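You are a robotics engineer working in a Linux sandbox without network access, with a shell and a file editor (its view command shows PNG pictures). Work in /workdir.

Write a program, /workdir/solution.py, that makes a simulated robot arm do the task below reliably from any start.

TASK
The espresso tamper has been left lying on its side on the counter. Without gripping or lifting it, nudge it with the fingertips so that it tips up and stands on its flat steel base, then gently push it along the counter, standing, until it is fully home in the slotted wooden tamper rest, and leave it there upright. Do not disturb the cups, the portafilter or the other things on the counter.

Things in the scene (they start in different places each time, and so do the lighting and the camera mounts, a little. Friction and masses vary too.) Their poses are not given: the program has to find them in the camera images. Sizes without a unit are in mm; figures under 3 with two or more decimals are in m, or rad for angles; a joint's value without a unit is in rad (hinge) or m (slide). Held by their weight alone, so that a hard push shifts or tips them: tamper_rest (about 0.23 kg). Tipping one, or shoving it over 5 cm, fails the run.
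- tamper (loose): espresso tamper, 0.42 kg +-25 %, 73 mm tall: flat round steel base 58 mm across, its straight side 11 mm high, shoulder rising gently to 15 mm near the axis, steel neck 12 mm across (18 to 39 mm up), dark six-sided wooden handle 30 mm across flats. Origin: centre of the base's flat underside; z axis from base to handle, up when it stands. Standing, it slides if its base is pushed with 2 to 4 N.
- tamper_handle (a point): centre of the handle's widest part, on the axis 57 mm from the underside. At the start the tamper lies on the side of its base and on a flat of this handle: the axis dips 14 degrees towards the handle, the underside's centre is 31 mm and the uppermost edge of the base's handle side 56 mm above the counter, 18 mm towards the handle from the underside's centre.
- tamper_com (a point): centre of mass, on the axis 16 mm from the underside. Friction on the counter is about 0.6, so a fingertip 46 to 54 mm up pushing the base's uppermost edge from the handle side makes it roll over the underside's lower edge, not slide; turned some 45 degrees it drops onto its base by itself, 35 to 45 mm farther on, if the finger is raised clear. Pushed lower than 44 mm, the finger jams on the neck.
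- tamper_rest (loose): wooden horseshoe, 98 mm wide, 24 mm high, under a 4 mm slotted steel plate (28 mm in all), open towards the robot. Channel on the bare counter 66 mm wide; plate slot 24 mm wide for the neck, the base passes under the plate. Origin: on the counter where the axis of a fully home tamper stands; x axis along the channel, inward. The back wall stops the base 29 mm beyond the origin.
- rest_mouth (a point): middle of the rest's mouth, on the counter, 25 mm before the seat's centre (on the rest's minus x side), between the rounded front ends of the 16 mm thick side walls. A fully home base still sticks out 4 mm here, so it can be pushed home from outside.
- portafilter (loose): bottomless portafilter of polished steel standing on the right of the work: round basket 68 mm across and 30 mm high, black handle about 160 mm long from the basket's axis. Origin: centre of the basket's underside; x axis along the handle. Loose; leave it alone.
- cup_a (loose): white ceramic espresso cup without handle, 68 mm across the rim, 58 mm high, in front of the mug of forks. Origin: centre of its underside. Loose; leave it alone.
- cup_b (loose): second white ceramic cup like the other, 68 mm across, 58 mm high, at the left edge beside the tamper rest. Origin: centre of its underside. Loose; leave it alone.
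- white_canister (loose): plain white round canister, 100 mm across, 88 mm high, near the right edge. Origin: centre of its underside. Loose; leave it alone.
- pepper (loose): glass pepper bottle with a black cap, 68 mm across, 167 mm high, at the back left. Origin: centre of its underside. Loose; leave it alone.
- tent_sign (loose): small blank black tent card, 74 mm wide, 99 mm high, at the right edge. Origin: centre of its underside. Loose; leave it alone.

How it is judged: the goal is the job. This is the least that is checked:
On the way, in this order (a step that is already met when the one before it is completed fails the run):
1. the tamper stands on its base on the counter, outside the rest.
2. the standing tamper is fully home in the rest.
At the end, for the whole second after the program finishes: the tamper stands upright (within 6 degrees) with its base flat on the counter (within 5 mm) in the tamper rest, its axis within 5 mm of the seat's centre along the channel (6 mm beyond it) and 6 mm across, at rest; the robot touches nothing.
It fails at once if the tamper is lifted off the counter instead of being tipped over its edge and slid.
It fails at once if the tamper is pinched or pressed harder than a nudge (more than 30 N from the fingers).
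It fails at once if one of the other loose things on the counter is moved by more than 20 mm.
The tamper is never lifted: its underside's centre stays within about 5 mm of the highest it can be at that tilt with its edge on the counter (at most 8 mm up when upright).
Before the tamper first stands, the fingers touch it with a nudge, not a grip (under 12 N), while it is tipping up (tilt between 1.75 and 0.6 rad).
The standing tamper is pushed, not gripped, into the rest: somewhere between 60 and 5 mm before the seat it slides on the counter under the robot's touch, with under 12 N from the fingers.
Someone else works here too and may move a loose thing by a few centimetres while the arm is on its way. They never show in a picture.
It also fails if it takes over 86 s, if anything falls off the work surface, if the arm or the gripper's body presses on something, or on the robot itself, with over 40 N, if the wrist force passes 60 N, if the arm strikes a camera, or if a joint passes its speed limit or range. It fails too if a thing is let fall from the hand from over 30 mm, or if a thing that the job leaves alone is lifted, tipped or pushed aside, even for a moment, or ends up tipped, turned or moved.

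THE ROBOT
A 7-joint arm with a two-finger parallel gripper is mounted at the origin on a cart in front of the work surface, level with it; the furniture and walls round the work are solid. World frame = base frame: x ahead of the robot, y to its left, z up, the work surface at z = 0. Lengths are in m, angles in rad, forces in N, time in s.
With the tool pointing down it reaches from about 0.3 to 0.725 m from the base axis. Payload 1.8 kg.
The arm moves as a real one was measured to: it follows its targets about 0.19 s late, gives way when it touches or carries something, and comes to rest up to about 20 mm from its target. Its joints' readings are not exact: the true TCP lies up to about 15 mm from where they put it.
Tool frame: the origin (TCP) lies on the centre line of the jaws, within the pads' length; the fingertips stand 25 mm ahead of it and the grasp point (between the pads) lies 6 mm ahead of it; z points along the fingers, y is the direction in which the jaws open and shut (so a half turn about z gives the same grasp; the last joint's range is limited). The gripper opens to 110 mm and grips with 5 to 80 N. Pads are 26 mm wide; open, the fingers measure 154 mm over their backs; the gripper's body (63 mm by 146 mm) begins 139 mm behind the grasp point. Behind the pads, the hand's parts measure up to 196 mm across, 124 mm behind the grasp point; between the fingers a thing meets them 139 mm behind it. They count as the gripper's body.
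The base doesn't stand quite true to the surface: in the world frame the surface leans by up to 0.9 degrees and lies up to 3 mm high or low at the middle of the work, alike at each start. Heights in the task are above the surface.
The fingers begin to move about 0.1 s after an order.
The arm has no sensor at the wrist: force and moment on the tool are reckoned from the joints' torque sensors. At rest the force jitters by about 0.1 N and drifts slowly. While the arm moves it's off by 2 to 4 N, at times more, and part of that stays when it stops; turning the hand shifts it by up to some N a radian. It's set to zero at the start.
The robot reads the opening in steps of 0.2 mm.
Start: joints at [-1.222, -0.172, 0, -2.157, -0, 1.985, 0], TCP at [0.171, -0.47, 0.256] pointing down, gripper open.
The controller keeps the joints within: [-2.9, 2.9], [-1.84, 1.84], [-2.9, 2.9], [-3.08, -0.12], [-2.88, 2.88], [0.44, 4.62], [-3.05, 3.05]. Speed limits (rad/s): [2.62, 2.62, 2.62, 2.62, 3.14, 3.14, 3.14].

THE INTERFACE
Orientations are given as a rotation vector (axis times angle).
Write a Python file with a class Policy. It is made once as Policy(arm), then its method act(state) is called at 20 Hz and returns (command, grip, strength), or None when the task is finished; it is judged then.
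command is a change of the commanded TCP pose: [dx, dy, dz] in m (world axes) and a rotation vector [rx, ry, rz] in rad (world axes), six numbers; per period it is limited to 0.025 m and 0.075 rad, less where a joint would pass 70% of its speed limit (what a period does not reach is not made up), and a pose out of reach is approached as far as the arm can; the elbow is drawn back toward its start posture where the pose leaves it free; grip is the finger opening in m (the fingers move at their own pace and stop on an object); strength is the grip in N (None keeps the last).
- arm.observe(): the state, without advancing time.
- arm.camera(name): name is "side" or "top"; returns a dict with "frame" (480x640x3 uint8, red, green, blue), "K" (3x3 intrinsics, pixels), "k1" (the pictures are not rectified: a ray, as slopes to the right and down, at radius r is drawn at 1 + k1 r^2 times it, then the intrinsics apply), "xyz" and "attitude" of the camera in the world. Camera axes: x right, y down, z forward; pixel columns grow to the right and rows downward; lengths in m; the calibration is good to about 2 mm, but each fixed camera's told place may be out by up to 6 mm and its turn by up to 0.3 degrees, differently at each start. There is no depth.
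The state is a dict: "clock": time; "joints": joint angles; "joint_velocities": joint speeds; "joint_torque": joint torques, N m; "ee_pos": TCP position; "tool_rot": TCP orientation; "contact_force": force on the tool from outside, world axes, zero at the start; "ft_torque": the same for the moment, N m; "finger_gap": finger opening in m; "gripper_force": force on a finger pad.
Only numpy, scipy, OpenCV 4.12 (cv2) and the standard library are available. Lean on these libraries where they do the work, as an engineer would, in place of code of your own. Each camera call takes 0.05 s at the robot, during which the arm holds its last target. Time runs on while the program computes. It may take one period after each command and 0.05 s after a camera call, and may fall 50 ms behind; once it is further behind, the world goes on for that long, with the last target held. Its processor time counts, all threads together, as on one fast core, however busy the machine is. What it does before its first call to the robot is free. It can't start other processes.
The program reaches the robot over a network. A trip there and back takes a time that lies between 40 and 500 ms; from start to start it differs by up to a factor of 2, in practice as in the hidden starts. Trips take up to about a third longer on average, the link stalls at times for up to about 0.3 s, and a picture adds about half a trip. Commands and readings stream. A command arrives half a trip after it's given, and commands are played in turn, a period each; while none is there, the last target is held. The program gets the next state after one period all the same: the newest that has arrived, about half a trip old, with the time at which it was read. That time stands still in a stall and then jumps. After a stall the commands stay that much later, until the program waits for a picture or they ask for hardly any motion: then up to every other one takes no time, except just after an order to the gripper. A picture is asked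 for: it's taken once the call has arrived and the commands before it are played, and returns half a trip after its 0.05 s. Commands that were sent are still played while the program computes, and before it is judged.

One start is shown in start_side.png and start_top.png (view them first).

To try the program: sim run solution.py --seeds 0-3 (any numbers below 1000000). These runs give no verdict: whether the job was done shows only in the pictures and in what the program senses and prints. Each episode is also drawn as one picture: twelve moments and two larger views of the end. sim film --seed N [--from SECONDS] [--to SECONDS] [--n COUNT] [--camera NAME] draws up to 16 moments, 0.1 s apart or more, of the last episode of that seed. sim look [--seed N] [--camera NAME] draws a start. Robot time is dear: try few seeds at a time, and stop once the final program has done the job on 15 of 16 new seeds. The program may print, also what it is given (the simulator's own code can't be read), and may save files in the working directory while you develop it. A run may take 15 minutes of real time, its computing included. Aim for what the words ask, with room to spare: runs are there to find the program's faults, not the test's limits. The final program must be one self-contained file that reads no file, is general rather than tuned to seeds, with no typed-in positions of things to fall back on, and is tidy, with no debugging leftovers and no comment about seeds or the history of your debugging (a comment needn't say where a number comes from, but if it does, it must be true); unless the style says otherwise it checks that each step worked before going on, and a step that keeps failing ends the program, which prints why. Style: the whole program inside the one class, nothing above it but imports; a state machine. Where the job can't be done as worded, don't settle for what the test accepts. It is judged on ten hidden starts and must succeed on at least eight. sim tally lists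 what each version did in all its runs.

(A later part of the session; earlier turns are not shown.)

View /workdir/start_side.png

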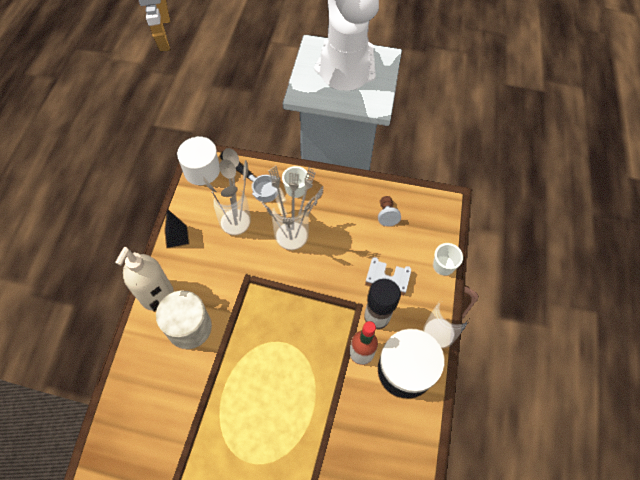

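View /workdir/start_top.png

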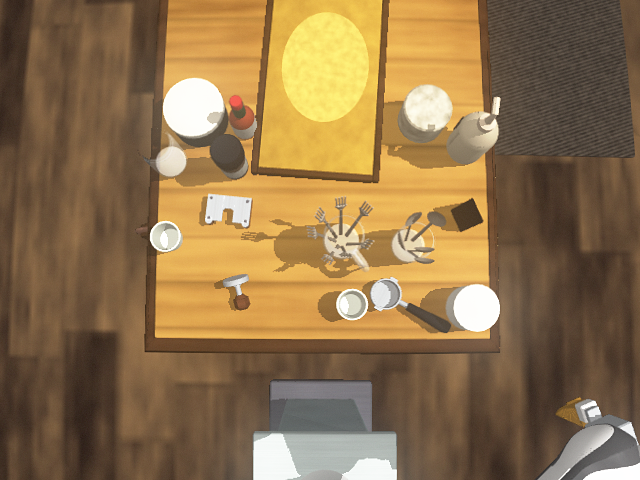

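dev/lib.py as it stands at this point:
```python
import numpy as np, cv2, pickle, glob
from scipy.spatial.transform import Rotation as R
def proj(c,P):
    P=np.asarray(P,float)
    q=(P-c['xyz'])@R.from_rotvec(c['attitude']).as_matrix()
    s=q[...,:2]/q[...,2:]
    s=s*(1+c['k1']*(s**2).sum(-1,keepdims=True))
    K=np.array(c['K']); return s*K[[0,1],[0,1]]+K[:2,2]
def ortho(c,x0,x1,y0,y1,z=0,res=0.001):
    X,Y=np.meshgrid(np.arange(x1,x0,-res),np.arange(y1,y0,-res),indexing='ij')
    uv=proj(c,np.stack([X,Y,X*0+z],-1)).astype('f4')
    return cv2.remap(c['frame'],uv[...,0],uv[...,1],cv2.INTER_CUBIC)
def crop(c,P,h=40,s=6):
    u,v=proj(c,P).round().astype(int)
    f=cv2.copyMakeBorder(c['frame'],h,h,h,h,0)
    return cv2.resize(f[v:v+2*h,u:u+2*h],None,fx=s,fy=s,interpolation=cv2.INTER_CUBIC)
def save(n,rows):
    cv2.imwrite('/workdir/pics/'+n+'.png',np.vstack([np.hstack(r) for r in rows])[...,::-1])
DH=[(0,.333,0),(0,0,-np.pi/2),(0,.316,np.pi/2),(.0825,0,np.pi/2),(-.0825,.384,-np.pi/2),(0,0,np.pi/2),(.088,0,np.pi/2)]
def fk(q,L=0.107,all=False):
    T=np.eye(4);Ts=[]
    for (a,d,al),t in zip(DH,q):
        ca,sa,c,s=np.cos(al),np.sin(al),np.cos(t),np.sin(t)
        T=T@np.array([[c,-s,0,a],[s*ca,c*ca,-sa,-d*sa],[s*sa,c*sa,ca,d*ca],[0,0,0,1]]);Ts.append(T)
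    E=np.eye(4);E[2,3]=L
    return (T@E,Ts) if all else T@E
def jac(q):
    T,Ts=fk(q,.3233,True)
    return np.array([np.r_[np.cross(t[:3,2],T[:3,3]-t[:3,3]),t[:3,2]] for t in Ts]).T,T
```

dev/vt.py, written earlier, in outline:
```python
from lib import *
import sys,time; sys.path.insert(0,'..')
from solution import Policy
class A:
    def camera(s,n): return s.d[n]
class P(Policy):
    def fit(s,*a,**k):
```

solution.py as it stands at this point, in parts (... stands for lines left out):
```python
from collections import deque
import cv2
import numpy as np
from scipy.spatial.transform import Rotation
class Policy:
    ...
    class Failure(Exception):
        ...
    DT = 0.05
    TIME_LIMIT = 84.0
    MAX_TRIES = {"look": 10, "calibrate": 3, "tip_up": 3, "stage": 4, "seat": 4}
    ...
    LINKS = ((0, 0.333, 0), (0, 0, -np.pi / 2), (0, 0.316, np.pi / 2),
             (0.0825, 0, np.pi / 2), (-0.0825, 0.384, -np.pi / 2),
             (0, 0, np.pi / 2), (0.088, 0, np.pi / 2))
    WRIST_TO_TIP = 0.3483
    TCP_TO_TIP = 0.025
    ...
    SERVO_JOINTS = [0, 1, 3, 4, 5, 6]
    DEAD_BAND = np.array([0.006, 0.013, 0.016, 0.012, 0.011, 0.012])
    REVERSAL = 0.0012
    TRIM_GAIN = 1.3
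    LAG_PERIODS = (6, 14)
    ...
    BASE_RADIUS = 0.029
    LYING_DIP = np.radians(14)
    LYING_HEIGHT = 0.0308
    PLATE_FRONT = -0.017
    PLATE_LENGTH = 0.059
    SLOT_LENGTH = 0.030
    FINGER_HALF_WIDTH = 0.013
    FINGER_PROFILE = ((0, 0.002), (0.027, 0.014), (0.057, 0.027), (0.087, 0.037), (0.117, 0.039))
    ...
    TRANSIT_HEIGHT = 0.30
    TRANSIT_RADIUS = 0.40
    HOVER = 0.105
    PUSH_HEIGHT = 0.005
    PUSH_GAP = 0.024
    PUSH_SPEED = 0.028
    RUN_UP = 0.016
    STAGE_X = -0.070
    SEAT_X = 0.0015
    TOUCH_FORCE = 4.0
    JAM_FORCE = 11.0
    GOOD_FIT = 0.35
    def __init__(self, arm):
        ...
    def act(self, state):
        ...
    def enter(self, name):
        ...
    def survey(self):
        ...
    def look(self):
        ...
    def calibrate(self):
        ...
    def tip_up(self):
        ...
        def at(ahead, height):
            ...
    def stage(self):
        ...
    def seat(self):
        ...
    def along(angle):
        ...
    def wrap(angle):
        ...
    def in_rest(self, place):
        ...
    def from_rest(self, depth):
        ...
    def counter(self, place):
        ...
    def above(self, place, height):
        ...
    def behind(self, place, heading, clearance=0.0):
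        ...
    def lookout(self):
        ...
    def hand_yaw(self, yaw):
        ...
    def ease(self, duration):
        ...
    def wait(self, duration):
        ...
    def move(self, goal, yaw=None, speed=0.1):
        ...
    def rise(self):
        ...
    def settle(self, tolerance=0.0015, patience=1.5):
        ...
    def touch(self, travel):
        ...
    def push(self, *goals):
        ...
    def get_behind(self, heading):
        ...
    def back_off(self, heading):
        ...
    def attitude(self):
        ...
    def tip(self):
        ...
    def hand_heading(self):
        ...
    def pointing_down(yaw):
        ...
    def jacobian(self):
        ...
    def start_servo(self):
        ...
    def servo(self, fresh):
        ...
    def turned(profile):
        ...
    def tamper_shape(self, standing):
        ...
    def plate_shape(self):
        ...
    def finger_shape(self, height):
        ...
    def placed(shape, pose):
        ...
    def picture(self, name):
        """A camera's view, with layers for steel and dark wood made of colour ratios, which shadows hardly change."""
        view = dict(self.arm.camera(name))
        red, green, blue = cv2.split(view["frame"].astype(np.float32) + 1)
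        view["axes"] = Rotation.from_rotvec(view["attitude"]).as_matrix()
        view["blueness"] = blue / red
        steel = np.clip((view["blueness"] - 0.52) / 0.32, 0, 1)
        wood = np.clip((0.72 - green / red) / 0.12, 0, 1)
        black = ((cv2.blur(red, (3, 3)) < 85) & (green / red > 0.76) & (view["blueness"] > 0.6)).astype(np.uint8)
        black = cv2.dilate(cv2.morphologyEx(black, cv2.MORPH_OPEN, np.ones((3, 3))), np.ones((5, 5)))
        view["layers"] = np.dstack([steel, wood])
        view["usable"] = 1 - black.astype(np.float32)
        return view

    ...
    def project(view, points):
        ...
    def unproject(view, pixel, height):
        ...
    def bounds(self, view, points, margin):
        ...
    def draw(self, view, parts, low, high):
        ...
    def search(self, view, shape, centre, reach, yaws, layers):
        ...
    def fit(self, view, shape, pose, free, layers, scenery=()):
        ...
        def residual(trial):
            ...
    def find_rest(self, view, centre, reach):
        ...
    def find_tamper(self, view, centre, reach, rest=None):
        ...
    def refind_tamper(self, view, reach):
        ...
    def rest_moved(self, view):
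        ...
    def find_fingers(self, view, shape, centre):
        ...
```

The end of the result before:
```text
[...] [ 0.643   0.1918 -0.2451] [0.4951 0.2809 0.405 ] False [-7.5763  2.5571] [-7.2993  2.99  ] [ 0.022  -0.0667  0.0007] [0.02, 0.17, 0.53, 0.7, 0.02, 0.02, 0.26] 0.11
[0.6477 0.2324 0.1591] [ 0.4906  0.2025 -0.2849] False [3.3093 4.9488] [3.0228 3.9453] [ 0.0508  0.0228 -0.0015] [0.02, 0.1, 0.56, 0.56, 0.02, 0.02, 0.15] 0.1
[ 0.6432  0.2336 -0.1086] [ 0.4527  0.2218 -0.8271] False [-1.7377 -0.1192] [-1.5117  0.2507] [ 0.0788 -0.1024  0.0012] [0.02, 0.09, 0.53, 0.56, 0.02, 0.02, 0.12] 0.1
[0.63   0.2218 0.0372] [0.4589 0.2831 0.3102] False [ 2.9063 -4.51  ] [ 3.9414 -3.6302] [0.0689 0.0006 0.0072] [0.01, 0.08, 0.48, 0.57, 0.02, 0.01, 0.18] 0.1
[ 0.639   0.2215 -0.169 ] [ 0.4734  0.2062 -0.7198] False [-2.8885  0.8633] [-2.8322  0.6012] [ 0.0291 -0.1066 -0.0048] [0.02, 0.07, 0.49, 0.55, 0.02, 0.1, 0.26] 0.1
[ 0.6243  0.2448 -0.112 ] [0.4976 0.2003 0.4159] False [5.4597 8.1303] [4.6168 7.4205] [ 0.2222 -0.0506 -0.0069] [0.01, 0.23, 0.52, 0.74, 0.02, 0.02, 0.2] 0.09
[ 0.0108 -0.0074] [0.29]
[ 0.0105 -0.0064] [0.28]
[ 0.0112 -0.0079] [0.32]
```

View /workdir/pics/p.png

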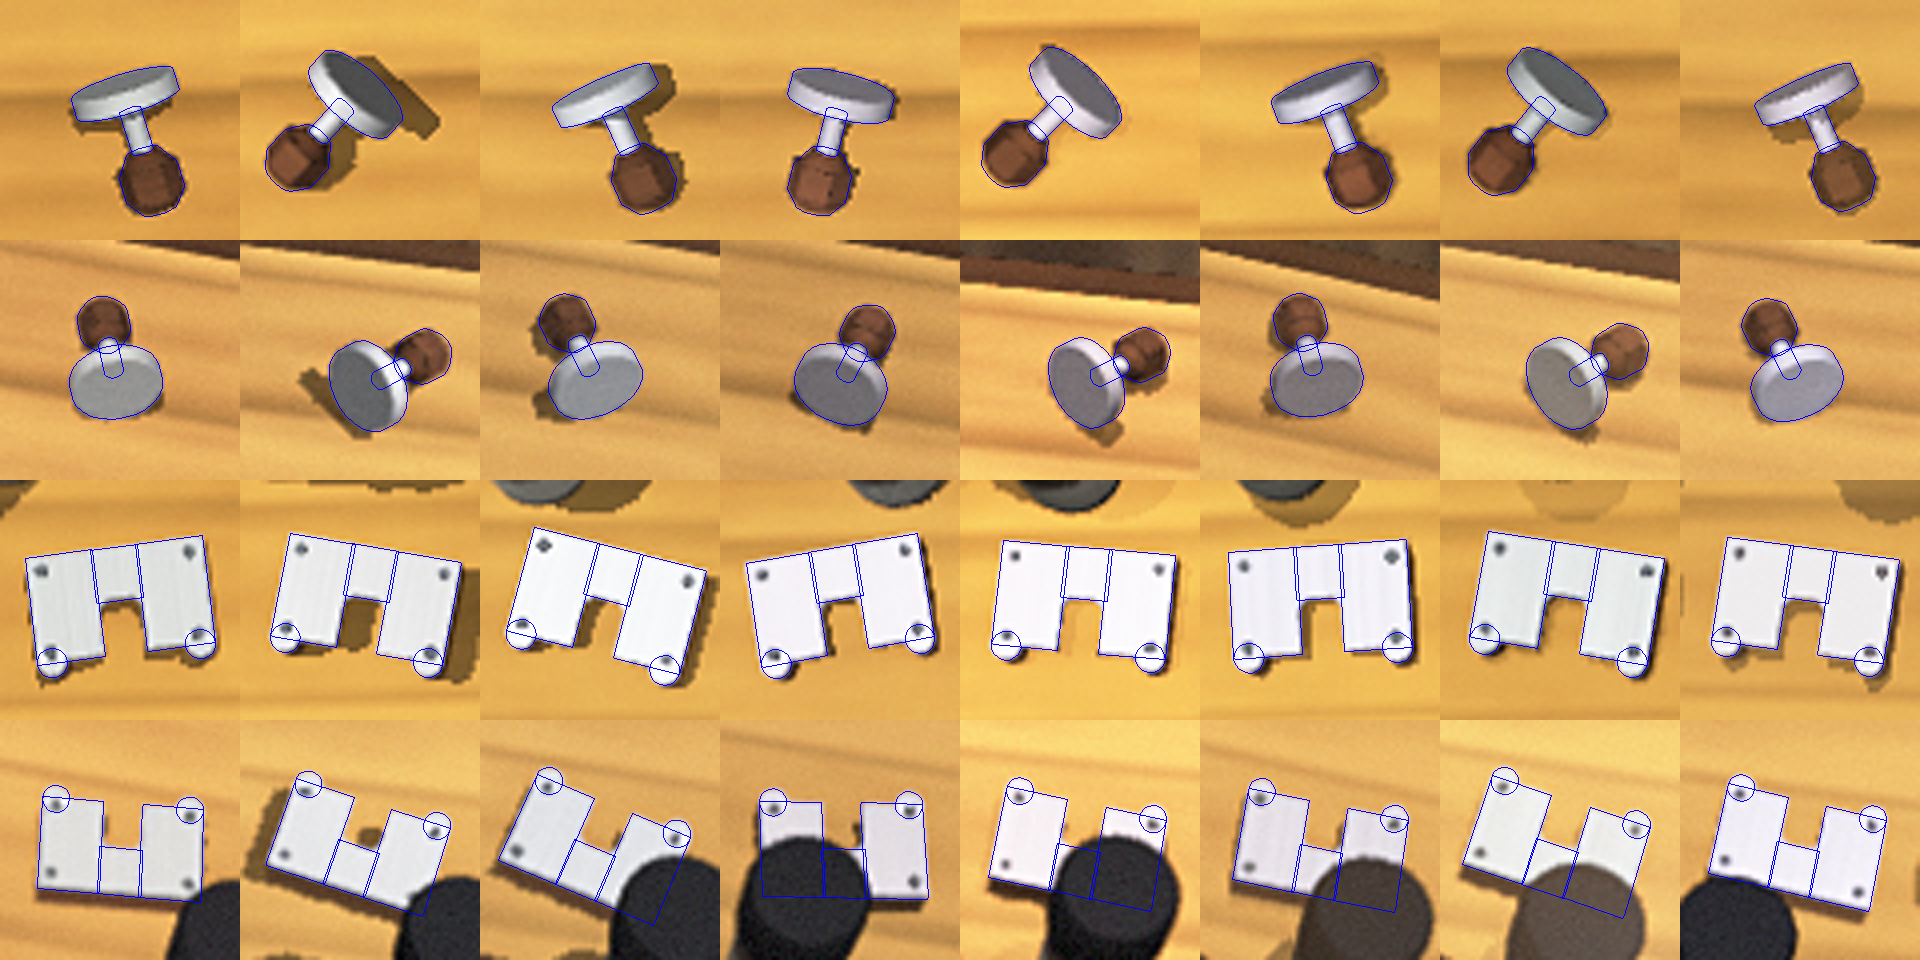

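```bash
cd /workdir; python3 - <<'E'
s=open('solution.py').read()
s=s.replace('''        wood = np.clip((0.72 - green / red) / 0.12, 0, 1)
        black = ((cv2.blur(red, (3, 3)) < 85) & (green / red > 0.76) & (view["blueness"] > 0.6)).astype(np.uint8)
''','''        greenness = green / red
        greenness /= np.median(greenness[(red > 120) & (view["blueness"] < 0.52)])
        wood = np.clip((0.94 - greenness) / 0.11, 0, 1)
        black = ((cv2.blur(red, (3, 3)) < 100) & (greenness > 1.02) & (view["blueness"] > 0.6)).astype(np.uint8)
''')
open('solution.py','w').write(s)
E
cat > dev/tail.py <<'E'


import pickle, os
_Base = Policy
class Policy(_Base):
    def __init__(s, arm):
        super().__init__(arm); s.L=[]; s.P=[]; s.F=[]
    def enter(s, n):
        print('%.1f -> %s'%(s.reading['clock'],n), 'T',np.round(s.tamper*1e3,1),s.standing,'R',np.round(s.rest*1e3,1),'in',np.round(np.array(s.in_rest(s.tamper[:2]))*1e3,1),'bias',None if s.hand_bias is None else np.round(s.hand_bias*1e3,1),s.F); s.F=[]
        super().enter(n)
    def fit(s,*a,**k):
        r=super().fit(*a,**k); s.F.append(round(float(r[1]),2)); return r
    def picture(s,n):
        v=super().picture(n); s.P.append(dict({k:v[k] for k in('frame','K','k1','xyz','attitude')},name=n,st=s.arm.observe(),state=s.state,tamper=None if s.tamper is None else s.tamper.copy(),rest=s.rest)); return v
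    def act(s, st):
        r=super().act(st)
        s.L.append(dict(st,state=s.state,goal=s.goal.copy(),yaw=s.yaw,tip=s.tip(),trim=s.trim.copy(),lean=s.lean.copy(),sent=s.sent[0].copy()))
        if r is None:
            print('touches',np.round(np.array(s.touches)*1e3,1).tolist())
            k=int(s.P[0]['xyz'][0]*1e5); print('key',k)
            pickle.dump((s.L,s.P,s.touches),open('/workdir/data/r_%d.pkl'%k,'wb'))
        return r
E
cat > dev/go.sh <<'E'
cd /workdir; cat solution.py dev/tail.py > dev/logged.py; sim run dev/logged.py --seeds $1
E
cat > dev/pl.py <<'E'
from lib import *
import sys
rows=[]
for key in sys.argv[1:]:
  L,P,T=pickle.load(open('../data/r_%s.pkl'%key,'rb'))
  t=np.array([l['clock'] for l in L]);g=np.array([l['goal'] for l in L]);tip=np.array([l['tip'] for l in L]);F=np.array([l['contact_force'] for l in L])
  e=np.zeros_like(g)
  for i in range(len(t)):
    d=tip[i]-g[max(0,i-14):max(1,i-5)];e[i]=d[np.argmin(np.linalg.norm(d,axis=1))]
  W,H=1900,220
  im=np.full((3*H,W,3),255,'u1');X=t*W/t[-1]
  def line(r,y,sc,col): cv2.polylines(im,[np.c_[X,H*r+H/2-np.clip(y*sc,-H/2,H/2)].astype('i4')],False,col)
  for k in range(-5,6):
    for r in range(3): line(r,0*t+k,20,(225,225,225) if k else (0,0,0))
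  z0=T[0][2]
  for j,c in enumerate(((255,0,0),(0,160,0),(0,0,255))):
    line(0,e[:,j],1e4,c);line(2,F[:,j],10,c)
  line(1,tip[:,2]-z0-.05,2e3,(0,0,255));line(1,g[:,2]-z0-.05,2e3,(255,0,255));line(1,tip[:,0]-.5,600,(255,0,0));line(1,tip[:,1]-.22,600,(0,160,0))
  for i in range(1,len(L)):
    if L[i]['state']!=L[i-1]['state']:
      im[:,int(min(X[i],W-1))]=0;cv2.putText(im,'%s %.1f'%(L[i]['state'],t[i]),(int(X[i]),12),0,.45,(0,0,0))
  rows.append([im])
save('p',rows)
E
cd dev; python3 vt.py; bash go.sh 0
```

```text
[0.6233 0.1774 0.107 ] [0.4876 0.2176 0.2495] False [ 5.0401 -8.1085] [ 5.5121 -8.466 ] [ 0.1195 -0.0817 -0.013 ] [0.01, 0.11, 0.46, 0.59, 0.02, 0.01, 0.15] 0.1
[ 0.6327  0.1956 -0.2024] [ 0.485   0.2624 -0.8039] False [4.401  2.5366] [3.3985 2.8104] [ 0.3092 -0.117   0.0158] [0.02, 0.09, 0.46, 0.54, 0.02, 0.02, 0.13] 0.09
[ 0.643   0.1918 -0.2451] [0.4951 0.2809 0.4037] False [-7.5431  2.5796] [-7.2823  2.9128] [ 0.0166 -0.0473  0.0005] [0.02, 0.13, 0.57, 0.65, 0.02, 0.02, 0.23] 0.1
[0.6477 0.2324 0.1591] [ 0.4906  0.2025 -0.2842] False [3.3096 4.953 ] [3.0301 3.9463] [ 0.1135 -0.0243 -0.0022] [0.02, 0.06, 0.5, 0.53, 0.02, 0.02, 0.15] 0.09
[ 0.6432  0.2336 -0.1086] [ 0.4527  0.2218 -0.8263] False [-1.7787 -0.1521] [-1.4721  0.2472] [ 0.1    -0.1133  0.0011] [0.02, 0.09, 0.8, 0.53, 0.02, 0.02, 0.11] 0.1
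[0.63   0.2218 0.0372] [0.4589 0.2831 0.3116] False [ 2.8485 -4.534 ] [ 3.9273 -3.635 ] [0.0048 0.131  0.0116] [0.01, 0.06, 0.49, 0.55, 0.02, 0.01, 0.15] 0.1
[ 0.639   0.2215 -0.169 ] [ 0.4736  0.2059 -0.7222] False [-3.0558  1.1655] [-3.1754  0.5459] [-0.0693 -0.2285 -0.0138] [0.02, 0.06, 0.5, 0.54, 0.02, 0.01, 0.1] 0.1
[ 0.6243  0.2448 -0.112 ] [0.4976 0.2003 0.4143] False [5.5154 8.1408] [4.6021 7.4434] [ 0.2114 -0.003  -0.0043] [0.01, 0.28, 0.53, 0.77, 0.02, 0.02, 0.14] 0.1
[ 0.0108 -0.0074] [0.29]
[ 0.0105 -0.0064] [0.28]
[ 0.0112 -0.0079] [0.32]
seed 0: ran (40.03 s, 0.35 s of it while the program computed)
  peaks (forces smoothed over 0.04 s; joint_speed as a share of its limit): {'wrist_N': 10.45, 'joint_speed': 0.43}
  printed:
    3.2 -> look T [495.1 280.9 403.7] False R [ 643.   191.8 -245.1] in [-165.1   50.5] bias None [0.02, 0.13, 0.57, 0.65]
    4.1 -> calibrate T [487.2 283.9 409.6] False R [ 635.1  194.7 -244. ] in [-165.1   50.8] bias None [0.02, 0.24, 0.93, 0.74, 0.03]
    9.8 -> tip_up T [487.2 283.9 409.6] False R [ 635.1  194.7 -244. ] in [-165.1   50.8] bias [ 8.9 -8.8] [0.27]
    18.1 -> look T [519.3 297.8 409.6] False R [ 635.1  194.7 -244. ] in [-137.3   72.1] bias [ 8.9 -8.8] [0.02]
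    19.4 -> stage T [517.1 300.6   0. ] True R [ 633.2  194.6 -244. ] in [-138.2   74.8] bias [ 8.9 -8.8] [0.02, 0.67, 0.2, 0.2, 0.03]
    31.0 -> seat T [565.2 211.5   0. ] True R [ 633.2  194.6 -244. ] in [-70.   0.] bias [ 8.9 -8.8] [0.03]
    36.4 -> look T [633.2 194.6   0. ] True R [ 633.2  194.6 -244. ] in [0. 0.] bias [12.7 -8.1] [0.04, 0.08]
    The tamper stands in its rest, -1.1 mm along and +0.7 mm across from the seat's centre.
    38.1 -> done T [642.1 193.2   0. ] True R [ 642.9  192.3 -252.3] in [-1.1  0.7] bias [12.7 -8.1] [0.13, 0.34, 0.21, 0.21]
    touches [[560.9, 237.8, 2.9], [492.1, 329.6, 3.8]]
    key 45443
seed 0 drawn, picture: /workdir/pics/film_10_0.png
1 run
```

```bash
cd /workdir/dev; python3 pl.py 45443; cp ../pics/p.png ../pics/p1.png; cat > pv.py <<'E'
from vt import *
rows=[]
for key in sys.argv[1:]:
  L,Q,T=pickle.load(open('../data/r_%s.pkl'%key,'rb'))
  im=[]
  for q in Q[1:]:
    f=crop(q,[.56,.23,.03],62,3).copy();cv2.putText(f,'%s %.1f'%(q['state'],q['st']['clock']),(3,15),0,.5,(0,255,0));im.append(f)
  while len(im)%5: im.append(im[0]*0)
  rows+=[im[i:i+5] for i in range(0,len(im),5)]
save('v',rows)
E
python3 pv.py 45443; sim film --seed 0 --from 14 --to 18.5 --n 16
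```

View /workdir/pics/p1.png

View /workdir/pics/v.png

```text
picture: /workdir/dev/pics/part_0_0.png
```

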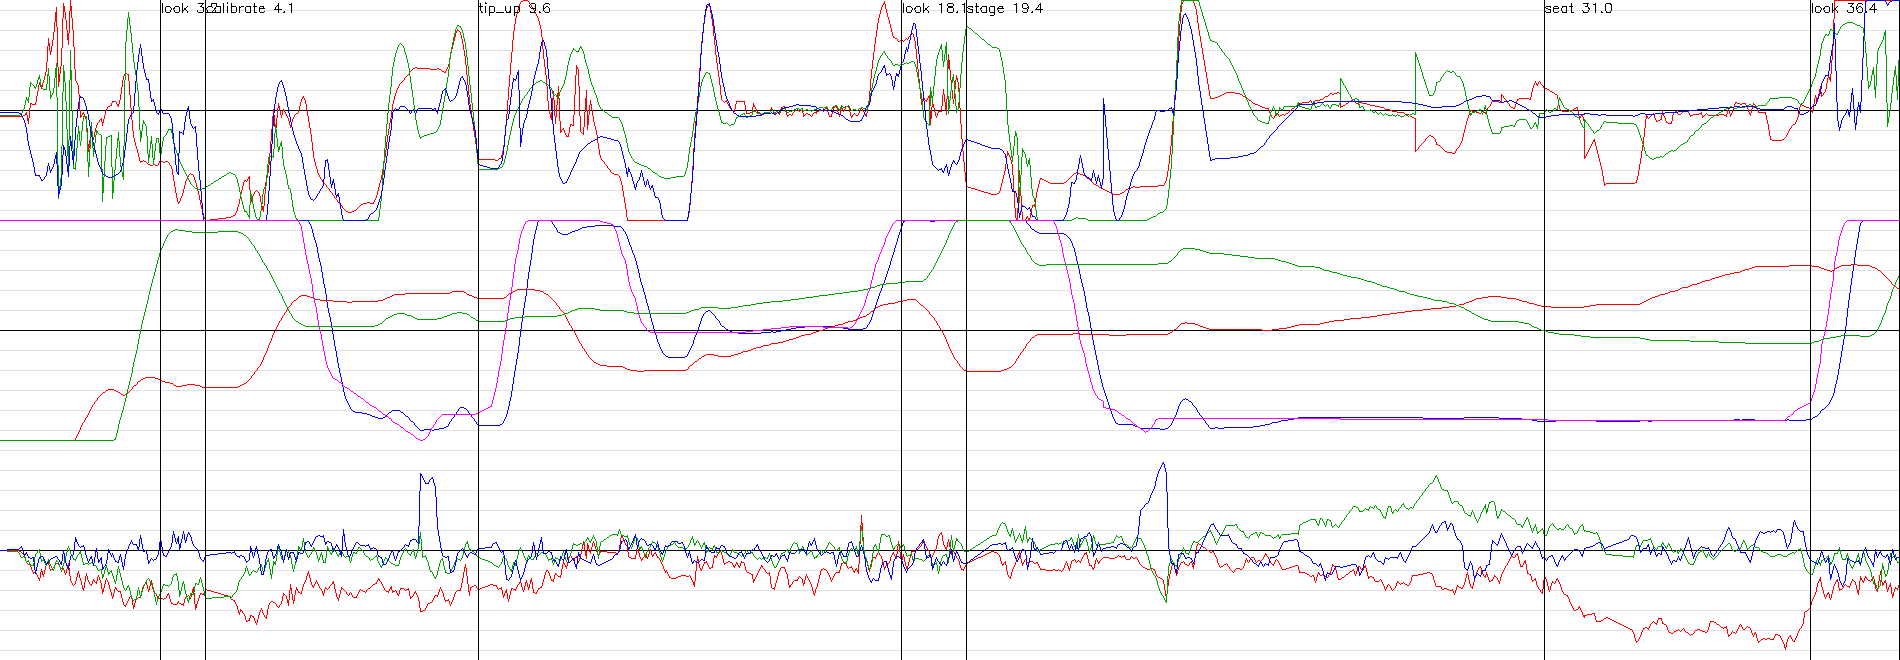

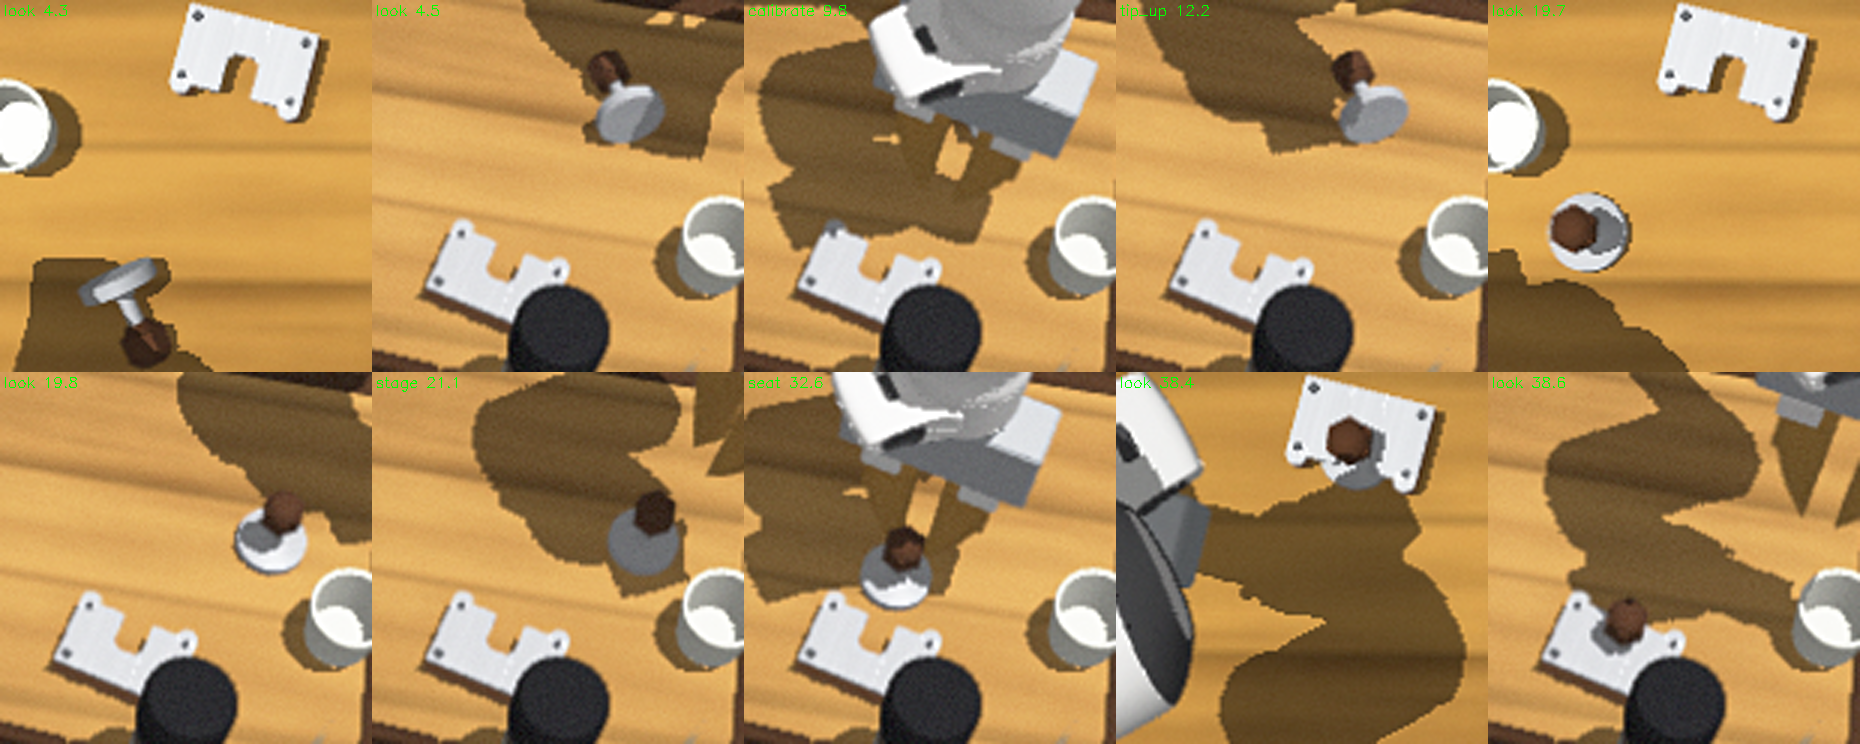

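```bash
cd /workdir/dev; cat > id2.py <<'E'
from vt import *
p=Policy(None)
rows=[]
L,Q,T=pickle.load(open('../data/r_%s.pkl'%sys.argv[1],'rb'))
t=np.array([l['clock'] for l in L]);qd=np.array([l['joint_velocities'] for l in L])[:,p.SERVO_JOINTS]
E=[]
for i,l in enumerate(L):
    p.reading=l;J=p.jacobian();k=L[max(i-4,0)]
    tw=(p.pointing_down(k['yaw'])*p.attitude().inv()).as_rotvec()
    E.append(np.linalg.solve(J,np.r_[k['goal']-l['tip'],tw])+k['trim']+k['lean']*p.DEAD_BAND)
E=np.array(E)
W,H=1900,170
im=np.full((H*6,W,3),255,'u1')
for j in range(6):
    for y,col in [(0*t+k*.01,(220,220,220)) for k in range(-3,4)]+[(E[:,j]-.19*qd[:,j],(255,0,0)),(qd[:,j]*.15,(0,0,255)),(np.array([l['trim'][j] for l in L]),(0,160,0)),(np.array([l['lean'][j] for l in L])*.005,(200,0,200)),(0*t,(0,0,0))]:
        cv2.polylines(im,[np.c_[t*W/t[-1],H*j+H/2-np.clip(y,-.033,.033)*2500].astype('i4')],False,col)
save('p',[[im]])
for q in Q[1:]:
    if q['state']=='calibrate':continue
    a=A();a.d={'x':q};p=Policy(a);v=p.picture('x')
    f=q['frame'].astype('f4');u=proj(q,np.r_[q['tamper'][:2],.03]).astype(int);f=f[u[1]-25:u[1]+25,u[0]-25:u[0]+25].reshape(-1,3)
    _,lab,c=cv2.kmeans(f,6,None,(3,20,.1),3,2);print(q['name'],[(int(x[0]),round(float(x[1]/x[0]),2),round(float(x[2]/x[0]),2)) for x in sorted(c,key=lambda x:x[0])])
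E
python3 id2.py 45443
```

View /workdir/pics/p.png

```text
top [(63, 0.67, 0.43), (99, 0.74, 0.38), (111, 1.01, 1.02), (182, 0.72, 0.35), (187, 1.01, 1.03), (218, 0.75, 0.36)]
side [(63, 0.69, 0.49), (104, 0.76, 0.45), (132, 1.0, 1.02), (175, 0.74, 0.41), (199, 1.01, 1.03), (222, 0.77, 0.43)]
side [(64, 0.69, 0.47), (104, 0.75, 0.45), (137, 1.0, 1.02), (196, 0.74, 0.42), (205, 1.0, 1.02), (223, 0.77, 0.43)]
top [(93, 0.72, 0.4), (118, 0.99, 0.98), (177, 0.72, 0.34), (206, 0.74, 0.35), (217, 1.01, 1.02), (223, 0.76, 0.37)]
side [(102, 0.75, 0.45), (112, 0.99, 1.01), (170, 0.99, 0.96), (187, 0.74, 0.42), (227, 0.78, 0.44), (232, 1.0, 1.01)]
side [(54, 0.7, 0.51), (106, 0.76, 0.44), (108, 1.0, 1.02), (183, 0.8, 0.52), (224, 0.77, 0.44), (239, 0.99, 0.95)]
side [(61, 0.7, 0.53), (111, 0.76, 0.43), (115, 0.98, 0.96), (196, 0.95, 0.9), (220, 0.77, 0.43), (228, 1.01, 1.02)]
top [(69, 0.65, 0.42), (100, 0.74, 0.39), (111, 1.0, 1.01), (189, 0.96, 0.92), (200, 0.74, 0.35), (230, 1.01, 1.02)]
side [(44, 0.92, 0.93), (106, 0.75, 0.46), (132, 0.89, 0.77), (183, 0.99, 1.0), (218, 0.76, 0.43), (225, 1.01, 1.02)]
```

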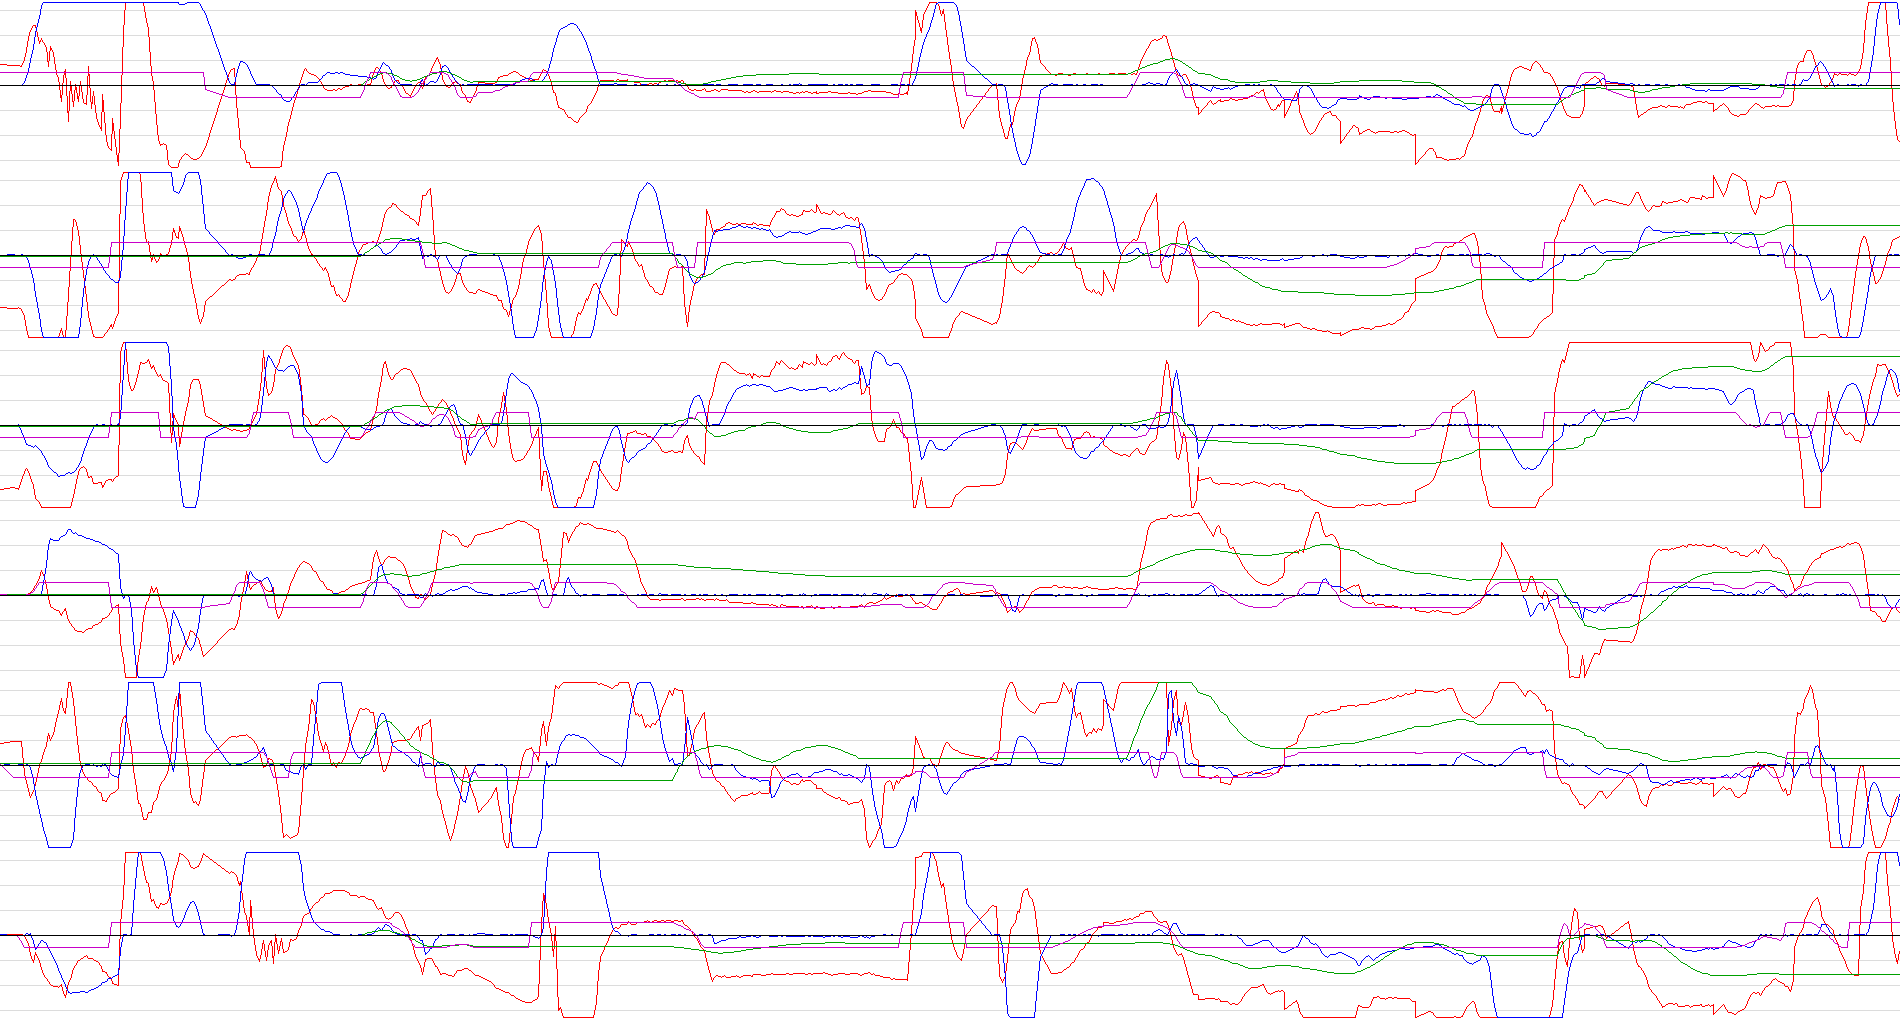

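```bash
cd /workdir/dev; cat > id3.py <<'E'
from vt import *
p=Policy(None);I=p.SERVO_JOINTS
def load(f):
    d=pickle.load(open(f,'rb'));L=d[0];U=[]
    for l in L:
        if 'cmd' in l: pos=l['cmd'];Rr=R.from_rotvec(l['cr'])
        else:
            p.reading=l;off=p.jacobian()@(l['trim']+l['lean']*p.DEAD_BAND);pos=l['sent'];Rr=R.from_rotvec(off[3:])*p.pointing_down(l['yaw'])
        x=l['joints'].copy()
        for k in range(4):
            J,T=jac(x); e=np.r_[pos+[.0006,-.0014,.003]-T[:3,3],(Rr*R.from_matrix(T[:3,:3]).inv()).as_rotvec()]
            x[I]+=np.linalg.solve(J[:,I],e)
        U.append(x)
    g=lambda k:np.array([l[k] for l in L])
    return g('clock'),np.array(U),g('joints'),g('joint_velocities'),g('contact_force')
rows=[]
for f in ['../data/e1_45443.pkl','../data/r_45443.pkl']:
    t,U,q,v,F=load(f);n=len(t)
    ok=np.r_[False,(abs(np.diff(t)-.05)<.02)[:-1]&(abs(np.diff(t)-.05)<.02)[1:],False]&(t>3.5)&(abs(F[:,2])<3)
    a=np.zeros_like(v);a[1:-1]=(v[2:]-v[:-2])/np.maximum(t[2:]-t[:-2],.01)[:,None]
    row=[]
    for j in (1,3,5):
        res=[]
        for lag in np.arange(1,9,.5):
            y=np.interp(np.arange(n)-lag,np.arange(n),U[:,j])-q[:,j];m=ok&(abs(v[:,j])>.008)
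            X=np.c_[a[:,[1,3,5]],v[:,j],np.sign(v[:,j]),np.sign(v[:,j])*np.exp(-abs(v[:,j])/.08),np.ones(n)]
            c=np.linalg.lstsq(X[m],y[m],rcond=None)[0];res.append((np.std(X[m]@c-y[m]),lag,c,y-X[:,:4]@c[:4],m))
        s,lag,c,r,m=min(res,key=lambda r:r[0]);print(j+1,round(s,4),lag,c)
        im=np.full((500,600,3),255,'u1');im[250]=0;im[:,300]=0;im[::50]=200
        for i in np.nonzero(ok)[0]: cv2.circle(im,(int(300+np.sign(v[i,j])*abs(v[i,j])**.5*380),int(250-r[i]*5000)),2,(255,0,0) if a[i,j]*v[i,j]>0 else (0,0,255),-1)
        row.append(im)
    rows.append(row)
save('p',rows)
E
python3 id3.py
```

View /workdir/pics/p.png

```text
2 0.006 1.5 [ 0.0455 -0.0035 -0.0081  0.1997  0.0481 -0.0347 -0.0075]
4 0.0087 5.0 [0.0122 0.004  0.0044 0.194  0.0056 0.0153 0.0131]
6 0.0046 4.5 [ 0.0081 -0.0003  0.0044  0.1152  0.0213 -0.0075 -0.0109]
2 0.0116 4.5 [ 0.0226 -0.0098 -0.0062  0.107   0.0219 -0.0038 -0.0107]
4 0.0168 4.5 [0.0014 0.0161 0.0075 0.1866 0.0156 0.0028 0.0055]
6 0.01 5.5 [ 0.0056 -0.0049 -0.0001  0.0354  0.0342 -0.023  -0.0028]
```

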